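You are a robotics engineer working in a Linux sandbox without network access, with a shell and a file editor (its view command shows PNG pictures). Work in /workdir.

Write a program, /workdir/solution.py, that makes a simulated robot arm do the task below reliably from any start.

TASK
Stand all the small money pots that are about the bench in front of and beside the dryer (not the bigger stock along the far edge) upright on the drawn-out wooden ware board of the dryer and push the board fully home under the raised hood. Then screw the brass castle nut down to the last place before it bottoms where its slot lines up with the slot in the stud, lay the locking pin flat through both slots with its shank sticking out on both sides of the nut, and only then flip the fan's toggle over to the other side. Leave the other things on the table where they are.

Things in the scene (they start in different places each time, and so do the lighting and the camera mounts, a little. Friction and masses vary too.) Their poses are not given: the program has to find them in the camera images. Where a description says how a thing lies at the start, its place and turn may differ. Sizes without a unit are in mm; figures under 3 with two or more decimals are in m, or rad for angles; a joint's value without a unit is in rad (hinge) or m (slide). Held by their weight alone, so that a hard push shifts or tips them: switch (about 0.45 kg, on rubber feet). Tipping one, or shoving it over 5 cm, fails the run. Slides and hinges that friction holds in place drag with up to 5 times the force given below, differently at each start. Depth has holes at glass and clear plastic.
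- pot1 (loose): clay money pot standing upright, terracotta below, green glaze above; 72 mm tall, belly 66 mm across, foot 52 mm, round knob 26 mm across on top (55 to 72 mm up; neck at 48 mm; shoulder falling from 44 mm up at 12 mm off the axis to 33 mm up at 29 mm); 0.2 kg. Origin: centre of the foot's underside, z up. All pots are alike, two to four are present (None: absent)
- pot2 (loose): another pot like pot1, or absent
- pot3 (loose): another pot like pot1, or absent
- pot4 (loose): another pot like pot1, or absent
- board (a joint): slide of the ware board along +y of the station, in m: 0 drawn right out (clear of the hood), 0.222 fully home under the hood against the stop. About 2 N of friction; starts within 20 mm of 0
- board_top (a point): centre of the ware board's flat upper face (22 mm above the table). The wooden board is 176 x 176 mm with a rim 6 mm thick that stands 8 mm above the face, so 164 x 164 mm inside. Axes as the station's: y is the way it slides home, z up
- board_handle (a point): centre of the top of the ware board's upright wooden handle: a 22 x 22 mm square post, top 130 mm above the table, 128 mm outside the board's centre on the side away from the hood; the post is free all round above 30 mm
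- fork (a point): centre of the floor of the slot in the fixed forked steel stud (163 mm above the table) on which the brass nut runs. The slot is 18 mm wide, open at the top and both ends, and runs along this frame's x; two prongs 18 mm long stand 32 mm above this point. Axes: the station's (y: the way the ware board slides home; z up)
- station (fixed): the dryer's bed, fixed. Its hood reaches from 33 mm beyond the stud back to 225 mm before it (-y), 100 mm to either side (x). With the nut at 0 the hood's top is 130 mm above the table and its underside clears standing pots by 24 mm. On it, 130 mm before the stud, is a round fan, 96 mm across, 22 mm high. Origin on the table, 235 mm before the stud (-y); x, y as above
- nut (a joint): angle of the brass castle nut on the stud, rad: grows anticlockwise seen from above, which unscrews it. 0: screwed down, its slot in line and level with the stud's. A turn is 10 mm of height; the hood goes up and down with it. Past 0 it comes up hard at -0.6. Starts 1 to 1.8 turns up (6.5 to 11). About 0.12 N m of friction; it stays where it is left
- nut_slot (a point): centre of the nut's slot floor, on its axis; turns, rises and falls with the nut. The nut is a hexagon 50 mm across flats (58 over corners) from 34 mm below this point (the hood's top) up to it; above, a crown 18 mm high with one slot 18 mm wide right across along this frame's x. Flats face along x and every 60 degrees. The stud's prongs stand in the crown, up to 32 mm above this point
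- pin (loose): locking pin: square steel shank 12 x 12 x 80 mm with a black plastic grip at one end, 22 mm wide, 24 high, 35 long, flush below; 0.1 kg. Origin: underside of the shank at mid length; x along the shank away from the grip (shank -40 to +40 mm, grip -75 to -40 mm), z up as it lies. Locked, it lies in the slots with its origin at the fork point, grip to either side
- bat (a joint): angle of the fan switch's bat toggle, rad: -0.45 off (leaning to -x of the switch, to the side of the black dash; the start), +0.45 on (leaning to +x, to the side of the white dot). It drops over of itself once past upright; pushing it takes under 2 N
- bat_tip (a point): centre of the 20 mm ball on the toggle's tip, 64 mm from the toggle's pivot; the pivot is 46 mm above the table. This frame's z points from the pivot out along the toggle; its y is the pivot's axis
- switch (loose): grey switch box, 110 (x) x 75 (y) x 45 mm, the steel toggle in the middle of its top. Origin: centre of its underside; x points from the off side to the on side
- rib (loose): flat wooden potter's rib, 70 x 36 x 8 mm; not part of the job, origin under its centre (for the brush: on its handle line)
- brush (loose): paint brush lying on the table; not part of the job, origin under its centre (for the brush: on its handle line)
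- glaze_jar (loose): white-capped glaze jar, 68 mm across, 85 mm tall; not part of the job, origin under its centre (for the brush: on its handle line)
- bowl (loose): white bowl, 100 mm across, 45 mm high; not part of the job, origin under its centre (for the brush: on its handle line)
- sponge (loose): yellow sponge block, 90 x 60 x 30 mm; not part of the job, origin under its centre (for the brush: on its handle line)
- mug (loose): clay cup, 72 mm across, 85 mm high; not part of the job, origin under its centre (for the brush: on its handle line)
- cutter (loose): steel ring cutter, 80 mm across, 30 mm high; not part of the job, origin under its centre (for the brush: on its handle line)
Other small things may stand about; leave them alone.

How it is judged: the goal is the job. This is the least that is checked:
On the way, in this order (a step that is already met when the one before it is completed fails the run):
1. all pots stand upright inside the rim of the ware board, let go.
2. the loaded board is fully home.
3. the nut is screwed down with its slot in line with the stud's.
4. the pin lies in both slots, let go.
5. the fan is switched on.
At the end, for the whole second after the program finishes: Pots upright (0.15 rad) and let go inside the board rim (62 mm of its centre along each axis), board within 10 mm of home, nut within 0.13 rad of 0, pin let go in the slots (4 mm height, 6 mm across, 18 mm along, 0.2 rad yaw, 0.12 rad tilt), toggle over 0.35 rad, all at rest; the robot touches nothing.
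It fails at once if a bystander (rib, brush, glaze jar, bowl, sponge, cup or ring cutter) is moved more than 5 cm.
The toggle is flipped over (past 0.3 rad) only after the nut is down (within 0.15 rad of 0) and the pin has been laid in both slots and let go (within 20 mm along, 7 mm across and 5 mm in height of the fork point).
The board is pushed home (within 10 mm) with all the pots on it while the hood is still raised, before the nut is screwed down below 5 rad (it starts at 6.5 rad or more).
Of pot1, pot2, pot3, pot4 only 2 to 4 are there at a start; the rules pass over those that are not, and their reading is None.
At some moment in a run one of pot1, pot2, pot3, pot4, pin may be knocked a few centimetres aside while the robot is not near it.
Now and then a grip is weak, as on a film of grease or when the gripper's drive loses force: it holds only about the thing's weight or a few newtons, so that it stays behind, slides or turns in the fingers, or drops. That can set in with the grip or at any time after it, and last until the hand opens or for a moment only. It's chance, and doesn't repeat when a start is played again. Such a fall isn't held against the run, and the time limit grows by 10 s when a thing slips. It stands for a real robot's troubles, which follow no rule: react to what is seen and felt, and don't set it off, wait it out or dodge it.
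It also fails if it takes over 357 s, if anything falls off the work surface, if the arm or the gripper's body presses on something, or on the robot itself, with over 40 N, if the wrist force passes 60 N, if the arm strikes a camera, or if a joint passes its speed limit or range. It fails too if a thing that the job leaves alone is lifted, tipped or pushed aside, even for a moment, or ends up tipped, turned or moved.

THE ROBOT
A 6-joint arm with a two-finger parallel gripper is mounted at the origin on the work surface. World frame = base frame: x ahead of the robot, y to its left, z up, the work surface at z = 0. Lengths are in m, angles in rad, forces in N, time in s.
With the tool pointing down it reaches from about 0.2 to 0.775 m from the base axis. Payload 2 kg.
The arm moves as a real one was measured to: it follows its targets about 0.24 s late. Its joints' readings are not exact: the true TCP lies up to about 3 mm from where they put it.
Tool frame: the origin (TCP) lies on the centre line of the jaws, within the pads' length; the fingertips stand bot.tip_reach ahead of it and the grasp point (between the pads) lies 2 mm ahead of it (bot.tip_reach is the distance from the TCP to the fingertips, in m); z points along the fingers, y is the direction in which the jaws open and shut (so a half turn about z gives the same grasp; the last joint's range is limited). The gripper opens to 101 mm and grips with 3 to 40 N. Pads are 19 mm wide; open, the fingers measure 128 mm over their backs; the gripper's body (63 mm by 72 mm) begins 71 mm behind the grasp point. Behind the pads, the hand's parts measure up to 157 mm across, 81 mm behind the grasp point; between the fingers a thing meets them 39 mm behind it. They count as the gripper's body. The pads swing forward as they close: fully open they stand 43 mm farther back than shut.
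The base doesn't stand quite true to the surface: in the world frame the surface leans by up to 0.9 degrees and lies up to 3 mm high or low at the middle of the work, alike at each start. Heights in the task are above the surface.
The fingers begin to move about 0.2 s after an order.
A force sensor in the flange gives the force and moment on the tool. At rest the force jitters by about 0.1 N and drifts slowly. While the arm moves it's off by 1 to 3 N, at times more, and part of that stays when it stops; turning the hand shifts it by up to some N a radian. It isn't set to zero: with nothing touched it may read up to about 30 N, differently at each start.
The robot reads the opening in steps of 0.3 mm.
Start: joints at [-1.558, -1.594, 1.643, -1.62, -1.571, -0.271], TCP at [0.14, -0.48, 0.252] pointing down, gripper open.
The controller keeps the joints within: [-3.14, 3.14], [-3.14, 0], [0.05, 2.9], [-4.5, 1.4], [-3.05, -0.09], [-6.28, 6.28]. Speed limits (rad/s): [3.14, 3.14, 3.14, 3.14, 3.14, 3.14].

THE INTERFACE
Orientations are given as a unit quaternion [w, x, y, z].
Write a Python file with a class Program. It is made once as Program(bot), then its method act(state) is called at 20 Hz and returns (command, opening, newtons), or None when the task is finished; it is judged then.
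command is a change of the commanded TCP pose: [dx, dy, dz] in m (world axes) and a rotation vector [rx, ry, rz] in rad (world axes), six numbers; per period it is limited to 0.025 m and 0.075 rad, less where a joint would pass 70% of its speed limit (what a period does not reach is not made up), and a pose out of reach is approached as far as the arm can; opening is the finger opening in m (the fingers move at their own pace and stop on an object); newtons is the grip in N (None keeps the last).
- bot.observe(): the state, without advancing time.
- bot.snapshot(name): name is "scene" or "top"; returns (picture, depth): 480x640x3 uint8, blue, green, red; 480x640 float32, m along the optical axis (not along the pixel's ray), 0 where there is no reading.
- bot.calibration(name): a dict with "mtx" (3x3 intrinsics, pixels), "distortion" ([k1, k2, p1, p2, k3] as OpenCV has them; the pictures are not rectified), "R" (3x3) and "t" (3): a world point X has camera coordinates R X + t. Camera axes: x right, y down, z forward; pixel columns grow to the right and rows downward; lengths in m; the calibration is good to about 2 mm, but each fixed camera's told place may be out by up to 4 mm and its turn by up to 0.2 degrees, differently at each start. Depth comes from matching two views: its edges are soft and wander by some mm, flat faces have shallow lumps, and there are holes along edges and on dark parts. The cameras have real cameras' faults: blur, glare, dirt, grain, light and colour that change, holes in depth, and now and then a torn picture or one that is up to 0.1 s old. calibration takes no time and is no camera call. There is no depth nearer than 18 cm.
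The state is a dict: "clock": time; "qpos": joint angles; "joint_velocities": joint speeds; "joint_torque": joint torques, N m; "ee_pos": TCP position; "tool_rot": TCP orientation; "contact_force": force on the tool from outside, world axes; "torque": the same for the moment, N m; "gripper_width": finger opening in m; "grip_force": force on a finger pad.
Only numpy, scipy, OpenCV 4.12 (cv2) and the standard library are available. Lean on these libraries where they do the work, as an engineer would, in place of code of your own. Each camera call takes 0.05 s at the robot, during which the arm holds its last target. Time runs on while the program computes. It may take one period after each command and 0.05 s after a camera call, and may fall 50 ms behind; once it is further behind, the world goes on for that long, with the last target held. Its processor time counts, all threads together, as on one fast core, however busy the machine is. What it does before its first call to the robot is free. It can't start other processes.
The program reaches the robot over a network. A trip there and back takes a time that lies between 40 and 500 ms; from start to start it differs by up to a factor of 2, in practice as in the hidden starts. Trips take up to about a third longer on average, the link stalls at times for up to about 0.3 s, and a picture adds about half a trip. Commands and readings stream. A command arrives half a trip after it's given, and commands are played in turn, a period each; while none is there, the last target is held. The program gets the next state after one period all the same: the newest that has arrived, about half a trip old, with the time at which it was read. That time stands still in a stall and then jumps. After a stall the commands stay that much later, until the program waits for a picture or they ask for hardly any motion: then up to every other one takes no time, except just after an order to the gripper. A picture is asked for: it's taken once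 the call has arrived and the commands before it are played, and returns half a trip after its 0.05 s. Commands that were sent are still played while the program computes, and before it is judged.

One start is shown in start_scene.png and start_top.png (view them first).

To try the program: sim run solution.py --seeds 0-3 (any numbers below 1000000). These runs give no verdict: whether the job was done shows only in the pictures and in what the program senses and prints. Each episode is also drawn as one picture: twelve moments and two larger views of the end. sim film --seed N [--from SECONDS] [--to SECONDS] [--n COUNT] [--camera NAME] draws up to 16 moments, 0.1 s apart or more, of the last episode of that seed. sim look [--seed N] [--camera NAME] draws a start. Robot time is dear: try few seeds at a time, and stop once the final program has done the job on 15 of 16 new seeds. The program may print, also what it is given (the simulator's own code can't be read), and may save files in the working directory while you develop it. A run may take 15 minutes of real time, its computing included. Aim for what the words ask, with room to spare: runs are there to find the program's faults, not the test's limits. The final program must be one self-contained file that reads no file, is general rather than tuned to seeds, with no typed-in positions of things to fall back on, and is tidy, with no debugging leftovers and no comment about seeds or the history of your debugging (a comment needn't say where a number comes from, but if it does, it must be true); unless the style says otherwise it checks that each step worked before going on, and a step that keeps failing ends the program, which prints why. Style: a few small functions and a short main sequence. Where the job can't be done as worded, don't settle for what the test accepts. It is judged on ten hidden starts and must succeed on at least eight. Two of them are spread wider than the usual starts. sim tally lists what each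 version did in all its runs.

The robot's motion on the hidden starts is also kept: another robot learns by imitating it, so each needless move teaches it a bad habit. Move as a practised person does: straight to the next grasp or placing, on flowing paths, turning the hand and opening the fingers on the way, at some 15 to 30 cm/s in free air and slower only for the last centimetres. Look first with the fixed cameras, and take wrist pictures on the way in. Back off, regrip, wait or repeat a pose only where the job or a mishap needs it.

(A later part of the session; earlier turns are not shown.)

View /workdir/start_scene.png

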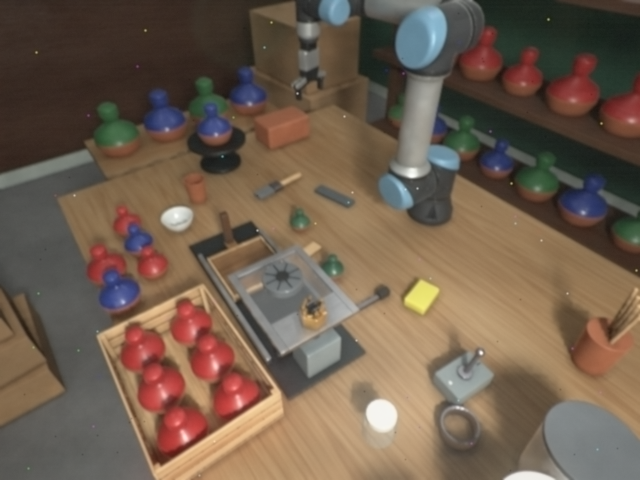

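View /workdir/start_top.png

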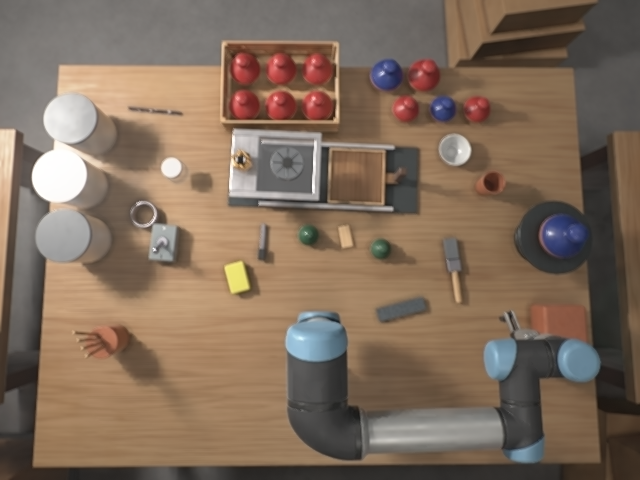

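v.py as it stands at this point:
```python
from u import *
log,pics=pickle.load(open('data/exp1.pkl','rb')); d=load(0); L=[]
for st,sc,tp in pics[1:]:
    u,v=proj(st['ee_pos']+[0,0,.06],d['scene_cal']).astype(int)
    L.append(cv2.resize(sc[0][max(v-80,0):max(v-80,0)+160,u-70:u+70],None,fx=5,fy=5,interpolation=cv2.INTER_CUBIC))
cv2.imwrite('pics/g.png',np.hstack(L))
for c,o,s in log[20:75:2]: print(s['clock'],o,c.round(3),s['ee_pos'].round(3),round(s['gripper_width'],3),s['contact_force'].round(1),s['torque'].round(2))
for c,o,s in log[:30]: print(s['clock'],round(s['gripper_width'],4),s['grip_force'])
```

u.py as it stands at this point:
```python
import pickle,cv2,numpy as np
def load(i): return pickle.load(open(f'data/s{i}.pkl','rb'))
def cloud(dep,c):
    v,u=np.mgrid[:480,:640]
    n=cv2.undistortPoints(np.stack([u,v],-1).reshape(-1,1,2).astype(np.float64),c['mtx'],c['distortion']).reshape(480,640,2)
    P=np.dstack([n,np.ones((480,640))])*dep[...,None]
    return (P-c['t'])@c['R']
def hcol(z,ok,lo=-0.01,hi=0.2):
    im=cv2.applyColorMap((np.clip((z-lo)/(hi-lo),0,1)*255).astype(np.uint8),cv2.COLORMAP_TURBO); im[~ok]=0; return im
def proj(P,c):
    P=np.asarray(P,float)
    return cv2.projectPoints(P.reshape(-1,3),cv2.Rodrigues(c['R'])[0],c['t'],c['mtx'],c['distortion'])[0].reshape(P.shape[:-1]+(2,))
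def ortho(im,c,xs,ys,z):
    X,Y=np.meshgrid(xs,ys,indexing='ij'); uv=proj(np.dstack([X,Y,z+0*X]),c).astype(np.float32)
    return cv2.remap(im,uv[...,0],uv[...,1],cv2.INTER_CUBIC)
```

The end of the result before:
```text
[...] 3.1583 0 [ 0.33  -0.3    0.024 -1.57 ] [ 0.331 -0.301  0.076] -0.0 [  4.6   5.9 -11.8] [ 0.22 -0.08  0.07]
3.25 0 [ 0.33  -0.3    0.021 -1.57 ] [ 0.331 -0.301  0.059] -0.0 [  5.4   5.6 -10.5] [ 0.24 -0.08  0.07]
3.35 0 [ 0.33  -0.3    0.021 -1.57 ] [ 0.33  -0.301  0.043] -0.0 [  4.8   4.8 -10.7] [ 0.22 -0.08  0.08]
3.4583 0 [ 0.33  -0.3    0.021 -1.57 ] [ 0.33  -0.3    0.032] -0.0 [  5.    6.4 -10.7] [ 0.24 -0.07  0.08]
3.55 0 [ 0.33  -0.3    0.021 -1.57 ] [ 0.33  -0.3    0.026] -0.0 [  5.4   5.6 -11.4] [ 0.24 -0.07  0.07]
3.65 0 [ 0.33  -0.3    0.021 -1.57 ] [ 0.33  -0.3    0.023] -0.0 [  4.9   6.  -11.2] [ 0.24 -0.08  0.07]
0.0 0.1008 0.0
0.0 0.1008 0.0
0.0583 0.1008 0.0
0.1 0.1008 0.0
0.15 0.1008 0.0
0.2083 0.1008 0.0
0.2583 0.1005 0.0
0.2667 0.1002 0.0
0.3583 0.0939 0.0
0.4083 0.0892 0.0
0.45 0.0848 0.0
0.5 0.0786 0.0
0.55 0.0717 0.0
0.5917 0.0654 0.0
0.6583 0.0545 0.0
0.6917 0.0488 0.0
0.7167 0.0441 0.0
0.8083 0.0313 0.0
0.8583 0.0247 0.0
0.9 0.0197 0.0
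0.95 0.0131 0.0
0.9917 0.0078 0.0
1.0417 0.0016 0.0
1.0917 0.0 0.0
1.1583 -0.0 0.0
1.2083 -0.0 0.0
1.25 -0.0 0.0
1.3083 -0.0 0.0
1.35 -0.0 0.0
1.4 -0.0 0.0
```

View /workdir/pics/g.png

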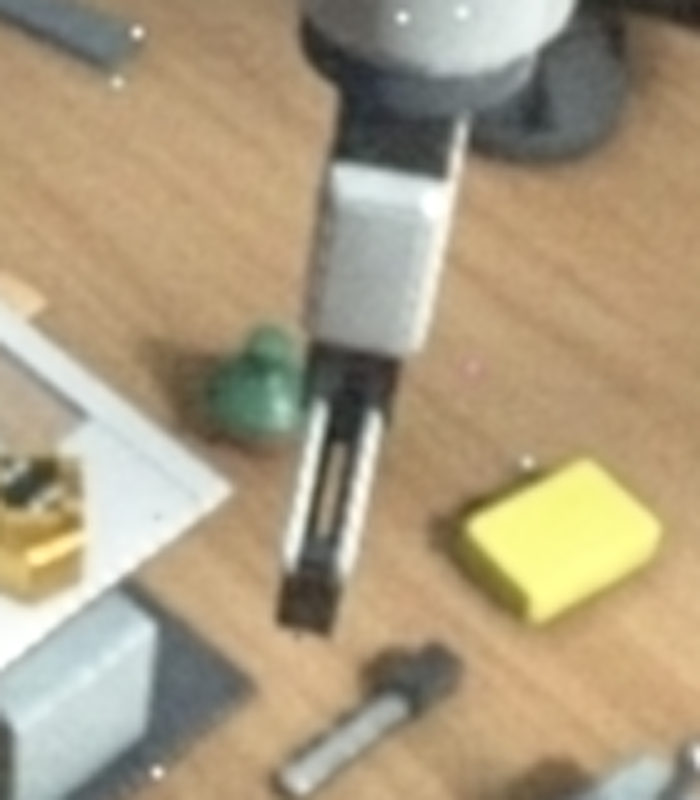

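```bash
cd /workdir; cat > vis0.py <<'E'
import numpy as np, cv2
from scipy import ndimage, optimize
from scipy.spatial.transform import Rotation
BENCH_R = Rotation.from_rotvec([0.0075, -0.0095, 0]).as_matrix()
BENCH_T = np.array([0, 0, -0.0013])
def place(pose, points):
    c, s = np.cos(pose[2]), np.sin(pose[2])
    return np.asarray(points, float) @ np.array([[c, s, 0], [-s, c, 0], [0, 0, 1]]) + [pose[0], pose[1], 0]
class View:
    def __init__(self, cal, shots):
        self.mtx, self.dist = cal["mtx"], cal["distortion"]
        self.R, self.t = cal["R"] @ BENCH_R, cal["R"] @ BENCH_T + cal["t"]
        self.eye = -self.R.T @ self.t
        grid = np.mgrid[:640, :480].T.astype(np.float32)
        rays = cv2.undistortPoints(grid.reshape(-1,1,2), self.mtx, self.dist).reshape(480,640,2)
        self.rays = cv2.convertPointsToHomogeneous(rays.reshape(-1,2)).reshape(480,640,3) @ self.R
        self.im = np.mean([s[0] for s in shots],0).astype(np.float32)
        d = np.array([s[1] for s in shots]); self.ok=(d>0).any(0)
        depth = d.sum(0)/np.maximum((d>0).sum(0),1)
        P = self.eye + self.rays*depth[...,None]
        x,y,z = P[::4,::4].reshape(-1,3).T
        m=(abs(z)<.025)&(x>.1)&(x<.8)&(abs(y)<.65)
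        B=lambda x,y: np.stack([x*0+1,x,y,x*x,x*y,y*y],-1)
        A,z=B(x[m],y[m]),z[m]
        p=optimize.least_squares(lambda p:A@p-z,np.zeros(6),lambda p:A,loss='cauchy',f_scale=.003).x
        h=P[...,2]-B(np.clip(P[...,0],.1,.8),np.clip(P[...,1],-.65,.65))@p
        self.h=np.where(self.ok,h,np.nan).astype(np.float32)
        self.P=self.eye+self.rays*((self.h-self.eye[2])/self.rays[...,2])[...,None]
    def px(self,P):
        q=P@self.R.T+self.t; q=q[...,:2]/q[...,2:]; r=(q*q).sum(-1,keepdims=True)
        return q*(1+self.dist[0]*r+self.dist[1]*r*r)*self.mtx[0,0]+self.mtx[:2,2]
    def sample(self,img,P,interp=cv2.INTER_LINEAR):
        return cv2.remap(img,self.px(P).astype(np.float32),None,interp)
E
cat > v.py <<'E'
from vis0 import *
import pickle
from u import load,hcol
acc={}
poses=[]
for i in range(12):
  d=load(i); row=[]
  for n in ('top','scene'):
    V=View(d[n+'_cal'],d[n])
    if n=='top':
        P=V.P; m=(V.h>.13)&(V.h<.2)&(P[...,0]>.4)&(P[...,0]<.74)&(abs(P[...,1]-.1)<.3)
        lab,k=ndimage.label(cv2.morphologyEx(m.astype(np.uint8),cv2.MORPH_CLOSE,np.ones((15,15)))); m&=lab==np.argmax(np.bincount(lab.ravel())[1:])+1
        (cx,cy),(w,h),a=cv2.minAreaRect(P[m][:,:2].astype(np.float32)); a=np.radians((a+45)%90-45)
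        pose=np.r_[place([cx,cy,a],[0,-.139,0])[:2],a]
    X,Y=np.meshgrid(np.arange(-.13,.13,.002),np.arange(-.02,.3,.002),indexing='ij')
    hood=(abs(X)<.1)&(Y>.01)&(Y<.268); win=(abs(X)<.084)&(Y>.026)&(Y<.19)
    G=place(pose,np.dstack([X,Y,X*0+.144])); hh=V.sample(V.h,G,0)
    z=np.nanmedian(hh[(abs(X)<.09)&(abs(X)>.035)&(Y>.2)&(Y<.26)]); zf=np.nanmedian(hh[np.hypot(X,Y-.105)<.03])
    print(i,n,pose.round(3),round(z,4),round(zf-.022,4))
    if n=='top': poses.append(pose)
    if i in(7,):
      X,Y=np.meshgrid(np.arange(.15,-.15,-.0005),np.arange(.3,-.35,-.0005),indexing='ij')
      for zz in ((z,.026) if n=='top' else (z,)):
        o=V.sample(V.im,place(pose,np.dstack([X,Y,X*0+zz])),cv2.INTER_CUBIC).clip(0,255).astype(np.uint8)
        for y in range(-300,301,50): cv2.line(o,(600-2*y,0),(600-2*y,600),(255,0,0)); cv2.putText(o,str(y),(600-2*y,15),0,.5,(0,0,255))
        for x in (-100,-50,0,50,100): cv2.line(o,(0,300-2*x),(1300,300-2*x),(255,0,0))
        acc[n,zz]=o
cv2.imwrite('pics/o.png',np.vstack(list(acc.values())))
E
python3 v.py
```

View /workdir/pics/o.png

```text
0 top [ 0.597 -0.03   0.099] 0.1415 0.1444
0 scene [ 0.597 -0.03   0.099] 0.1439 0.1416
1 top [0.624 0.035 0.07 ] 0.1428 0.1449
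1 scene [0.624 0.035 0.07 ] 0.1446 0.1462
2 top [ 0.593 -0.059 -0.063] 0.1387 0.1419
2 scene [ 0.593 -0.059 -0.063] 0.1393 0.141
3 top [0.613 0.062 0.006] 0.1415 0.142
3 scene [0.613 0.062 0.006] 0.1426 0.143
4 top [ 0.635  0.003 -0.117] 0.1393 0.1408
4 scene [ 0.635  0.003 -0.117] 0.1424 0.1413
5 top [ 0.618 -0.084 -0.065] 0.1472 0.1486
5 scene [ 0.618 -0.084 -0.065] 0.1462 0.1448
6 top [ 0.608 -0.002 -0.012] 0.1414 0.1444
6 scene [ 0.608 -0.002 -0.012] 0.1425 0.1442
7 top [ 0.633 -0.007 -0.038] 0.144 0.1459
7 scene [ 0.633 -0.007 -0.038] 0.1458 0.1452
8 top [ 0.626 -0.008  0.053] 0.1397 0.141
8 scene [ 0.626 -0.008  0.053] 0.1397 0.1409
9 top [0.62  0.092 0.074] 0.1432 0.1426
9 scene [0.62  0.092 0.074] 0.1437 0.142
10 top [ 0.638 -0.007 -0.039] 0.1381 0.1415
10 scene [ 0.638 -0.007 -0.039] 0.1411 0.1405
11 top [ 0.613  0.001 -0.117] 0.1436 0.1454
11 scene [ 0.613  0.001 -0.117] 0.1465 0.1464
```

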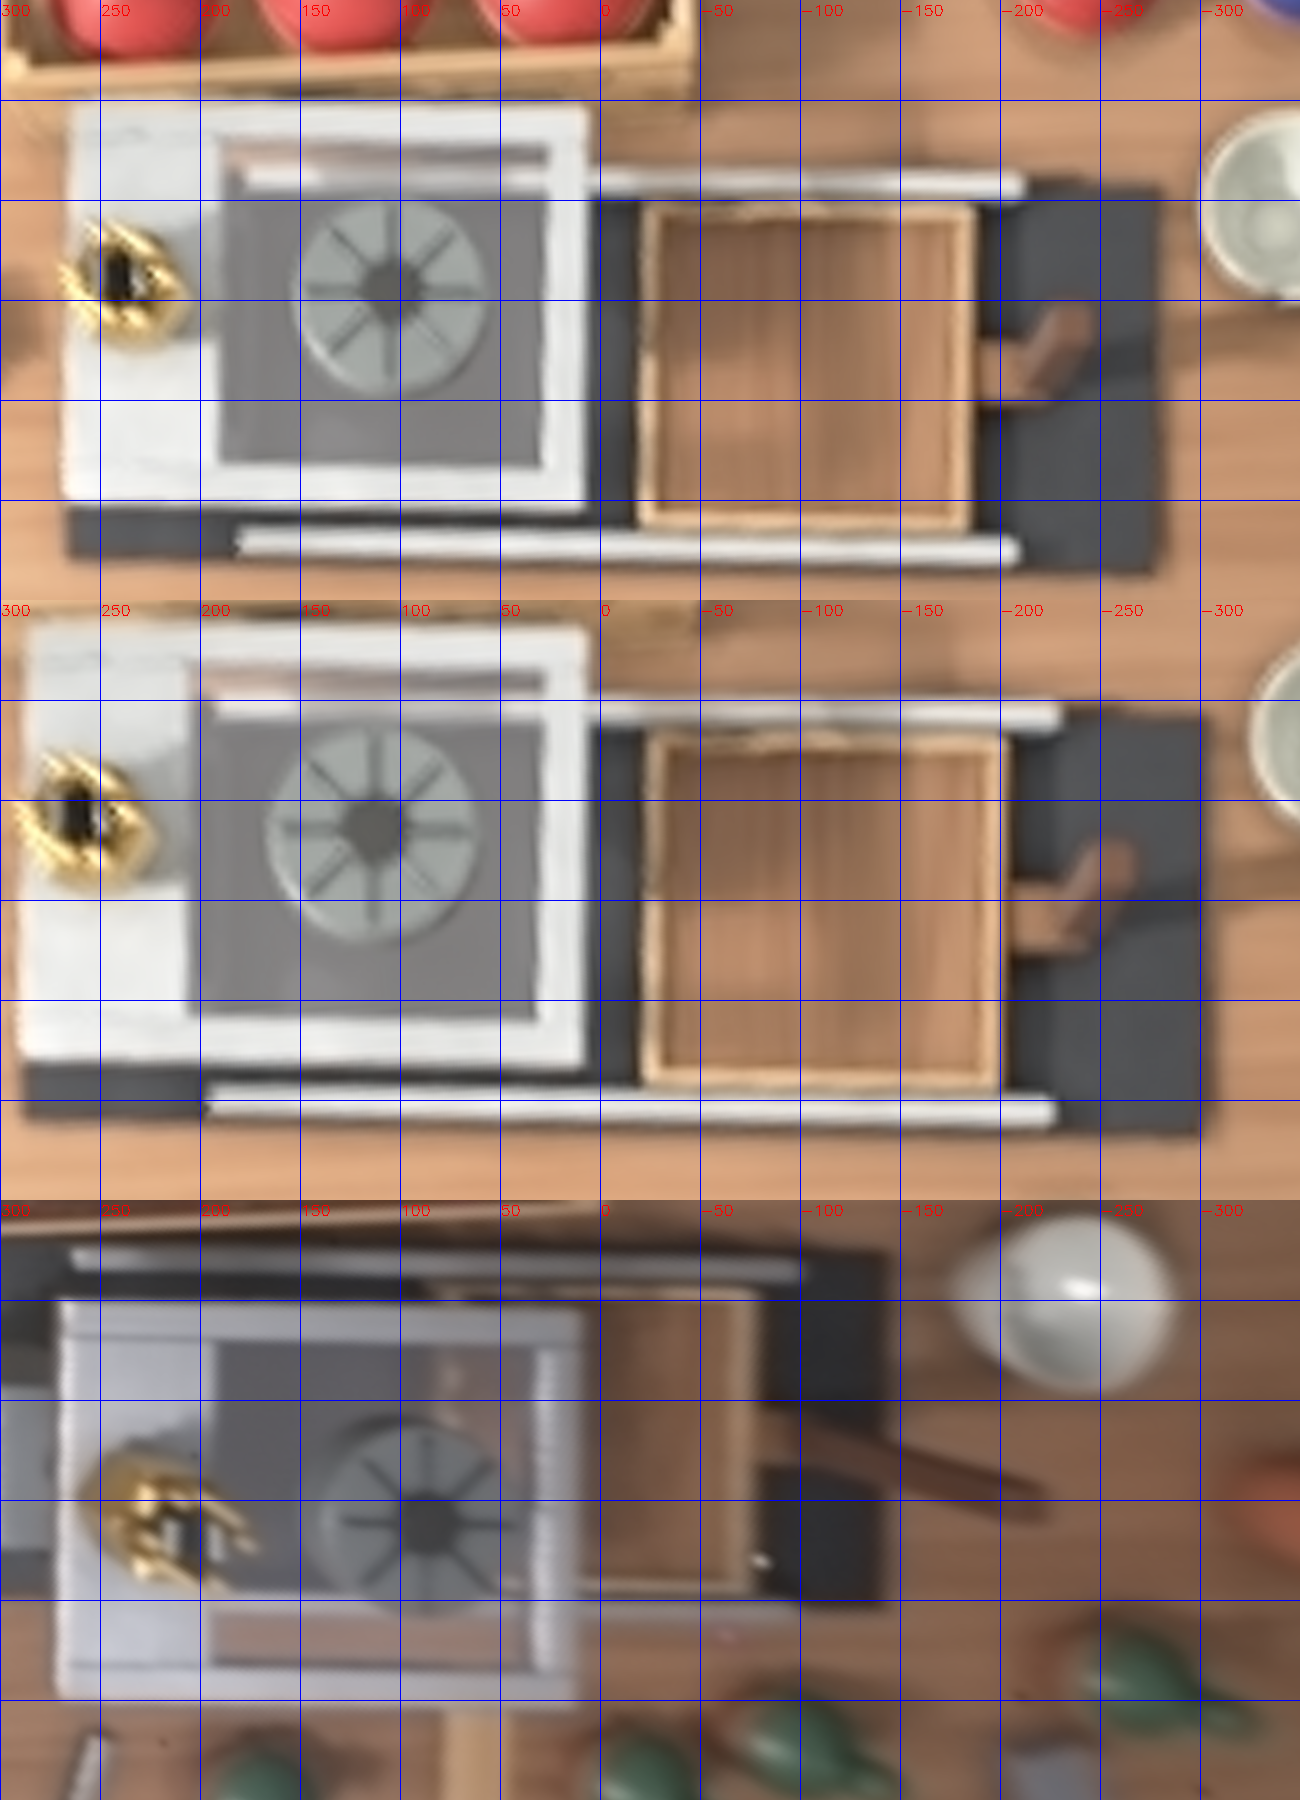

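```bash
cd /workdir; cat > p_vision.py <<'E'
"""Load the pottery dryer, screw its nut down, pin it and switch the fan on.

All poses are in the bench frame: the base frame levelled to the work surface.
"""
import cv2
import numpy as np
from scipy import ndimage, optimize
from scipy.spatial.transform import Rotation

cv2.setNumThreads(1)

# Lean and height of the work surface in the base frame, measured by touch.
LEAN = Rotation.from_rotvec([0.0075, -0.0095, 0.0])
BENCH_ORIGIN = np.array([0.0, 0.0, -0.0013])

# The dryer, in the station's frame.
STUD_Y, FORK_Z, PRONG = 0.235, 0.163, 0.032
HOOD_Z, LEAD = 0.130, 0.010 / (2 * np.pi)
NUT_STOP, SIXTH = -0.6, np.pi / 3
BOARD_OUT_Y, BOARD_Z, TRAVEL = -0.117, 0.022, 0.222
HANDLE_Y, HANDLE_Z = -0.128, 0.130

CELL = 0.003  # grid of the plan-view searches


class Failed(Exception):
    """A step that could not be done."""


# ---------------------------------------------------------------- geometry

def place(pose, points):
    """Points given in the frame (x, y, yaw), in the bench frame."""
    c, s = np.cos(pose[2]), np.sin(pose[2])
    return np.asarray(points, float) @ [[c, s, 0], [-s, c, 0], [0, 0, 1]] + [pose[0], pose[1], 0]


def local(pose, points):
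    """The inverse of place."""
    return place((0, 0, -pose[2]), np.asarray(points) - [pose[0], pose[1], 0])


def nearest(angle, to, period):
    """The angle, shifted by whole periods, that lies nearest to another."""
    return angle + period * np.round((to - angle) / period)


def box(xs, ys, zs):
    return np.array([(x, y, z) for x in xs for y in ys for z in zs])


def rings(*levels, y=0.0):
    """Points on level circles (radius, height) about one upright axis."""
    a = np.linspace(0, 2 * np.pi, 20, endpoint=False)
    return np.vstack([np.c_[r * np.cos(a), y + r * np.sin(a), z + 0 * a] for r, z in levels])


# ----------------------------------------------------------------- cameras

class Camera:
    def __init__(self, bot, name):
        cal = bot.calibration(name)
        self.bot, self.name = bot, name
        self.mtx, self.distortion = cal["mtx"], cal["distortion"]
        self.rot = cal["R"] @ LEAN.as_matrix()
        self.eye = -self.rot.T @ (cal["R"] @ BENCH_ORIGIN + cal["t"])
        pixels = np.mgrid[:640, :480].T.reshape(-1, 1, 2).astype(np.float32)
        rays = cv2.convertPointsToHomogeneous(cv2.undistortPoints(pixels, self.mtx, self.distortion))
        self.rays = (rays.reshape(480, 640, 3) @ self.rot).astype(np.float32)
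        self.warp = None

    def pixels(self, points):
        q = (points - self.eye) @ self.rot.T
        q = q[..., :2] / q[..., 2:]
        r2 = (q * q).sum(-1, keepdims=True)
        q = q * (1 + self.distortion[0] * r2 + self.distortion[1] * r2 * r2)
        return q * self.mtx.diagonal()[:2] + self.mtx[:2, 2]

    def points(self, height):
        """Where each pixel's ray reaches the given height."""
        return self.eye + self.rays * ((height - self.eye[2]) / self.rays[..., 2])[..., None]

    def measure_warp(self, height):
        """The smooth error of the heights, from the bare bench."""
        x, y, _ = np.moveaxis(self.points(0.0), -1, 0)
        bench = (abs(height) < 0.025) & (x > 0.1) & (x < 0.8) & (abs(y) < 0.65)
        x, y = x.clip(0.1, 0.8), y.clip(-0.65, 0.65)
        basis = np.dstack([x ** 0, x, y, x * x, x * y, y * y])
        a, b = basis[bench][::23], height[bench][::23]
        fit = optimize.least_squares(lambda p: a @ p - b, np.zeros(6), lambda p: a, loss="cauchy", f_scale=0.003)
        return (basis @ fit.x).astype(np.float32)

    def look(self, count=1):
        colours, depths = map(np.array, zip(*[self.bot.snapshot(self.name) for _ in range(count)]))
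        readings = (depths > 0).sum(0, dtype=np.float32)
        depth = depths.sum(0) / np.where(readings > 0, readings, np.nan)
        height = np.float32(self.eye[2]) + self.rays[..., 2] * depth
        if self.warp is None:
            self.warp = self.measure_warp(height)
        return View(self, colours.mean(0, dtype=np.float32), height - self.warp)


class View:
    """A picture as maps of height and of colour relative to the bench around each pixel."""

    def __init__(self, camera, colour, height):
        self.camera, self.colour = camera, colour
        self.hole = np.isnan(height)
        self.height = np.nan_to_num(height)
        logs = np.log(cv2.GaussianBlur(colour, (0, 0), 0.6) + 10)
        bare = (~self.hole & (abs(self.height) < 0.006)).astype(np.float32)
        sums = cv2.resize(cv2.merge([*cv2.split(logs * bare[..., None]), bare]), (80, 60), interpolation=cv2.INTER_AREA)
        sums = cv2.GaussianBlur(sums, (0, 0), 4) + 0.01 * sums.mean((0, 1))
        bench = cv2.resize(sums[..., :3] / sums[..., 3:], (640, 480))
        tint = np.maximum(bench[..., 2] - bench[..., 0], 0.15)
        blue, green, red = cv2.split(logs - bench)
        self.grey = (blue - red) / tint  # 0 on wood, about 1 on grey things
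        self.green = (green - 0.75 * red - 0.25 * blue) / tint
        self.dark = -(blue + green + red) / 3

    def at_height(self, z, tolerance):
        """+1 where a pixel lies at this height, -1 where it is far from it."""
        return 2 * np.exp(-0.5 * ((self.height - z) / tolerance) ** 2) - 1

    def hidden(self, top):
        """Pixels in which something higher than top, or glass, may be in the way."""
        covered = (self.height > top + 0.025) | self.hole
        return cv2.dilate(cv2.medianBlur(covered.astype(np.uint8), 3), np.ones((3, 3))) > 0

    def sample(self, image, points):
        return cv2.remap(image, self.camera.pixels(points).astype(np.float32), None, cv2.INTER_LINEAR)


def vote(value, no, yes):
    """-1 at the value no, rising to +1 at the value yes."""
    return np.clip(2 * (value - no) / (yes - no) - 1, -1, 1)


def search(views, layers, top, centre, reach, yaws=(0.0,)):
    """Match a template in plan view; returns the best (score, pose) pairs.

    A layer is (height, footprint(x, y), votes(view)). Hidden pixels abstain.
    """
    pad = 30
    nx, ny = (np.broadcast_to(reach, 2) / CELL).astype(int) + pad
    x, y = np.mgrid[-nx:nx + 1, -ny:ny + 1] * CELL + np.reshape(centre[:2], (2, 1, 1))
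    seen = [~view.hidden(top) for view in views]
    plans = [sum(view.sample(votes(view) * mask, np.dstack([x, y, z + 0 * x])) for view, mask in zip(views, seen))
             for z, _, votes in layers]
    offsets = np.moveaxis(np.mgrid[-pad:pad + 1, -pad:pad + 1, :1][..., 0], 0, -1) * CELL
    scores = []
    for yaw in yaws:
        u, v, _ = np.moveaxis(local((0, 0, yaw), offsets), -1, 0)
        masks = [footprint(u, v).astype(np.float32) for _, footprint, _ in layers]
        scores.append(sum(cv2.matchTemplate(plan, mask / mask.sum(), cv2.TM_CCORR) for plan, mask in zip(plans, masks)))
    best = np.max(scores, 0) / len(layers) / len(views)
    peaks = sorted(zip(*np.nonzero(best == ndimage.maximum_filter(best, 27))), key=lambda ij: -best[ij])[:8]
    return [(best[i, j], np.array([x[i + pad, j + pad], y[i + pad, j + pad], yaws[np.argmax([s[i, j] for s in scores])]]))
            for i, j in peaks]


class Patch:
    """The part of a view around a thing, to which the thing's outline is fitted.

    An outline is a list of (label, points): convex parts, drawn in order.
    """

    def __init__(self, view, outline, channels, zoom=3, margin=7, masked=True):
        self.camera, self.zoom = view.camera, zoom
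        points = np.vstack([part for _, part in outline])
        uv = self.camera.pixels(points)
        self.corner = np.clip(uv.min(0) - margin, 0, [630, 470]).astype(int)
        u1, v1 = np.maximum(uv.max(0).astype(int) + margin + 1, self.corner + 2)
        crop = np.s_[self.corner[1]:v1, self.corner[0]:u1]
        grow = lambda image: cv2.resize(image[crop].astype(np.float32), None, fx=zoom, fy=zoom)
        self.seen = grow(view.hidden(points[:, 2].max()) & masked) < 0.5
        self.channels = [grow(image)[self.seen].astype(float) for image in channels(view)]

    def unexplained(self, outline):
        """Variance left within the outline's regions, less a constant."""
        labels = np.zeros(self.seen.shape, np.uint8)
        uv = (self.camera.pixels(np.vstack([part for _, part in outline])) - self.corner + 0.5) * self.zoom - 0.5
        ends = np.cumsum([len(part) for _, part in outline])
        for (label, _), corners in zip(outline, np.split((uv * 16).astype(np.int32), ends)):
            cv2.fillConvexPoly(labels, cv2.convexHull(corners), label, cv2.LINE_8, 4)
        labels = labels[self.seen].astype(np.intp)
        counts = np.bincount(labels) + 1e-9
        return -sum((np.bincount(labels, values) ** 2 / counts).sum() for values in self.channels)


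def fit(views, outline, start, steps, channels, **options):
    """The parameters near start for which outline(parameters) explains the views best."""
    start, steps = np.asarray(start, float), np.asarray(steps)
    patches = [Patch(view, outline(start), channels, **options) for view in views]

    def cost(u):
        parts = outline(start + u * steps)
        return sum(patch.unexplained(parts) for patch in patches)

    n = len(start)
    simplex = np.vstack([np.zeros(n), np.eye(n)]) - 0.25
    result = optimize.minimize(cost, np.zeros(n), method="Nelder-Mead",
                               options={"initial_simplex": simplex, "xatol": 0.08, "fatol": np.inf, "maxfev": 40 * n})
    return start + result.x * steps


# ---------------------------------------------------------- finding things

def rect(x0, x1, half):
    return lambda x, y: (x > x0) & (x < x1) & (abs(y) < half)


def border(x0, x1, half, gap, width):
    inner, outer = rect(x0 - gap, x1 + gap, half + gap), rect(x0 - gap - width, x1 + gap + width, half + gap + width)
    return lambda x, y: outer(x, y) & ~inner(x, y)


def annulus(r0, r1):
    return lambda x, y: (np.hypot(x, y) >= r0) & (np.hypot(x, y) < r1)


def posed(pose, outline):
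    return [(label, place(pose, part)) for label, part in outline]


def dryer_outline(pose, slide, hood):
    y = BOARD_OUT_Y + slide
    square = lambda half, zs: box((-half, half), (y - half, y + half), zs)
    return posed(pose, [
        (1, box((-0.110, 0.110), (-0.300, 0.290), (0, 0.006))),
        (2, box((-0.104, -0.092), (-0.225, 0.197), (0.020, 0.026))),
        (2, box((0.092, 0.104), (-0.225, 0.197), (0.020, 0.026))),
        (3, square(0.088, (BOARD_Z, 0.030))),
        (4, square(0.082, (0.030,))),
        (5, box((-0.011, 0.011), (y + HANDLE_Y - 0.011, y + HANDLE_Y + 0.011), (0.030, HANDLE_Z))),
        (6, box((-0.100, 0.100), (0.010, 0.268), (hood - 0.006, hood))),
        (7, box((-0.082, 0.082), (0.030, 0.193), (hood,))),
        (8, rings((0.048, hood), (0.048, hood + 0.022), y=0.105)),
        (9, rings((0.016, hood + 0.022), y=0.105)),
        (10, rings((0.027, hood), (0.027, hood + 0.052), y=STUD_Y))])


def dryer_channels(view):
    return [view.dark, 0.5 * view.grey.clip(-1, 2), 0.7 * view.hole]


def hood_height(views, pose):
    """Height of the hood's top, from its end plate and from the fan."""
    x, y = np.mgrid[-0.03:0.03:0.003, -0.02:0.02:0.003]
    heights = [np.median(view.sample(view.height, place(pose, np.dstack([x + cx, y + cy, 0 * x + 0.143 + rise])))) - rise
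               for view in views for cx, cy, rise in ((0.06, 0.235, 0), (-0.06, 0.235, 0), (0, 0.105, 0.022))]
    return float(np.median(heights))


def find_dryer(views):
    """The station's pose, the board's slide and the hood's height.

    The cameras are shifted so that they agree on where the dryer is.
    """
    on_hood = lambda view: vote(view.height, 0.08, 0.12) * vote(view.height, 0.23, 0.20)
    flat = views[0]
    x, y, _ = np.moveaxis(flat.camera.points(0.144), -1, 0)
    glass = flat.hole & (abs(x - 0.55) < 0.3) & (abs(y) < 0.5)
    blobs, _ = ndimage.label(cv2.morphologyEx(glass.astype(np.uint8), cv2.MORPH_OPEN, np.ones((5, 5))))
    window = blobs == 1 + np.argmax(np.bincount(blobs.ravel(), minlength=2)[1:])
    if window.sum() < 800:
        raise Failed("the dryer's hood is not to be seen")
    centre, _, degrees = cv2.minAreaRect(np.c_[x[window], y[window]].astype(np.float32))
    turns = np.radians(degrees) + np.arange(4) * np.pi / 2
    plate = box(np.linspace(-0.07, 0.07, 8), (0.105, 0.120, 0.135), (0.144,))[None]
    yaw = max(turns, key=lambda a: flat.sample(flat.at_height(0.144, 0.02), place((*centre, a), plate)).sum())
    pose = np.r_[place((*centre, yaw), (0, -0.111, 0))[:2], nearest(yaw, 0, 2 * np.pi)]
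    hood = hood_height(views, pose)
    first = fit(views[:1], lambda p: dryer_outline(p, p[3], hood), [*pose, 0.008], (0.004, 0.004, 0.015, 0.008),
                dryer_channels, zoom=2, masked=False)
    second = fit(views[1:], lambda p: dryer_outline(p, first[3], hood), first[:3], (0.005, 0.005, 0.008),
                 dryer_channels, zoom=2, masked=False)
    return first, second, hood
E
cat > t.py <<'E'
import pickle,time,sys
from p_vision import *
class Bot:
    def __init__(s,i): s.d=pickle.load(open(f'data/s{i}.pkl','rb')); s.k={'top':0,'scene':0}
    def calibration(s,n): return s.d[n+'_cal']
    def snapshot(s,n): s.k[n]+=1; return s.d[n][(s.k[n]-1)%3]
def draw(view,outline,zoom=3,margin=15,size=None):
    uv=view.camera.pixels(np.vstack([p for _,p in outline])); c=(uv.min(0)+uv.max(0))/2
    size=np.array(size if size is not None else (uv.max(0)-uv.min(0)+2*margin)).astype(int); o=np.maximum(c-size/2,0).astype(int); o=np.minimum(o,[640,480]-size)
    im=cv2.resize(view.colour[o[1]:o[1]+size[1],o[0]:o[0]+size[0]].clip(0,255).astype(np.uint8),None,fx=zoom,fy=zoom,interpolation=cv2.INTER_CUBIC)
    for l,p in outline:
        q=((view.camera.pixels(p)-o+.5)*zoom-.5)*16
        cv2.polylines(im,[cv2.convexHull(q.astype(np.int32))],True,(255,0,255),1,cv2.LINE_AA,4)
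    return im
def tile(L,n):
    L=L+[L[0]*0]*(-len(L)%n); return np.vstack([np.hstack(L[i:i+n]) for i in range(0,len(L),n)])
E
cat > v.py <<'E'
from t import *
L=[];M=[]
for i in range(12):
    b=Bot(i); t=time.process_time(); cams=[Camera(b,n) for n in ('top','scene')]; t1=time.process_time(); V=[c.look(2) for c in cams]; t2=time.process_time()
    a,s,h=find_dryer(V); t3=time.process_time()
    print(i,a.round(4),((place(s,(0,.1,0))-place(a,(0,.1,0)))*1000)[:2].round(1),round((s[2]-a[2])*1000,1),round(h,4),np.round([t1-t,t2-t1,t3-t2],2))
    if i in(0,9,11): L+=[draw(V[0],dryer_outline(a,a[3],h),4,size=(230,150)),draw(V[1],dryer_outline(s,a[3],h),4,size=(230,150))]
    if i in(0,2,9,11):
        M+=[np.hstack([(np.clip(m,-.5,1.5)*127+64).astype(np.uint8)[r] for m in (v.grey,v.green,v.dark)]) for v,r in zip(V,(np.s_[130:320,100:560],np.s_[170:400,130:590]))]
cv2.imwrite('pics/o.png',tile(L,2)); cv2.imwrite('pics/m.png',np.vstack(M))
E
python3 v.py
```

View /workdir/pics/o.png

View /workdir/pics/m.png

```text
0 [ 0.5923 -0.032   0.0824  0.0062] [0.5 0.4] -0.5 0.1434 [0.07 0.2  0.26]
1 [0.6262 0.0312 0.0926 0.0016] [ 6.4 -0.7] -7.0 0.1444 [0.07 0.19 0.27]
2 [ 0.5876 -0.0597 -0.0829  0.    ] [-4.6  3.7] 4.4 0.1399 [0.05 0.13 0.25]
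3 [0.6173 0.0591 0.0139 0.0154] [1.4 6. ] -3.5 0.1421 [0.05 0.12 0.34]
4 [ 6.363e-01  1.000e-04 -8.310e-02  1.620e-02] [-1.1  0.8] 0.7 0.1417 [0.05 0.12 0.31]
5 [ 0.6203 -0.0867 -0.0442 -0.0015] [ 3.4 -0.6] -1.4 0.1464 [0.05 0.13 0.28]
6 [ 0.604  -0.0047 -0.0204  0.0131] [3.3 1. ] -3.8 0.143 [0.06 0.14 0.33]
7 [ 0.6294 -0.0103 -0.0516  0.008 ] [-1.3  4.1] -4.5 0.1453 [0.06 0.15 0.28]
8 [ 0.6251 -0.0106  0.059   0.0073] [5.3 1.6] -5.2 0.1402 [0.06 0.14 0.32]
9 [0.6172 0.0863 0.0561 0.0041] [-4.9  2.5] 3.1 0.1436 [0.06 0.14 0.27]
10 [ 0.6349 -0.0162 -0.0694  0.0111] [4.7 3.2] -4.9 0.1407 [0.06 0.14 0.28]
11 [ 6.128e-01 -6.000e-04 -9.120e-02  3.500e-03] [ 6.8 -0.2] -3.3 0.146 [0.06 0.13 0.29]
```

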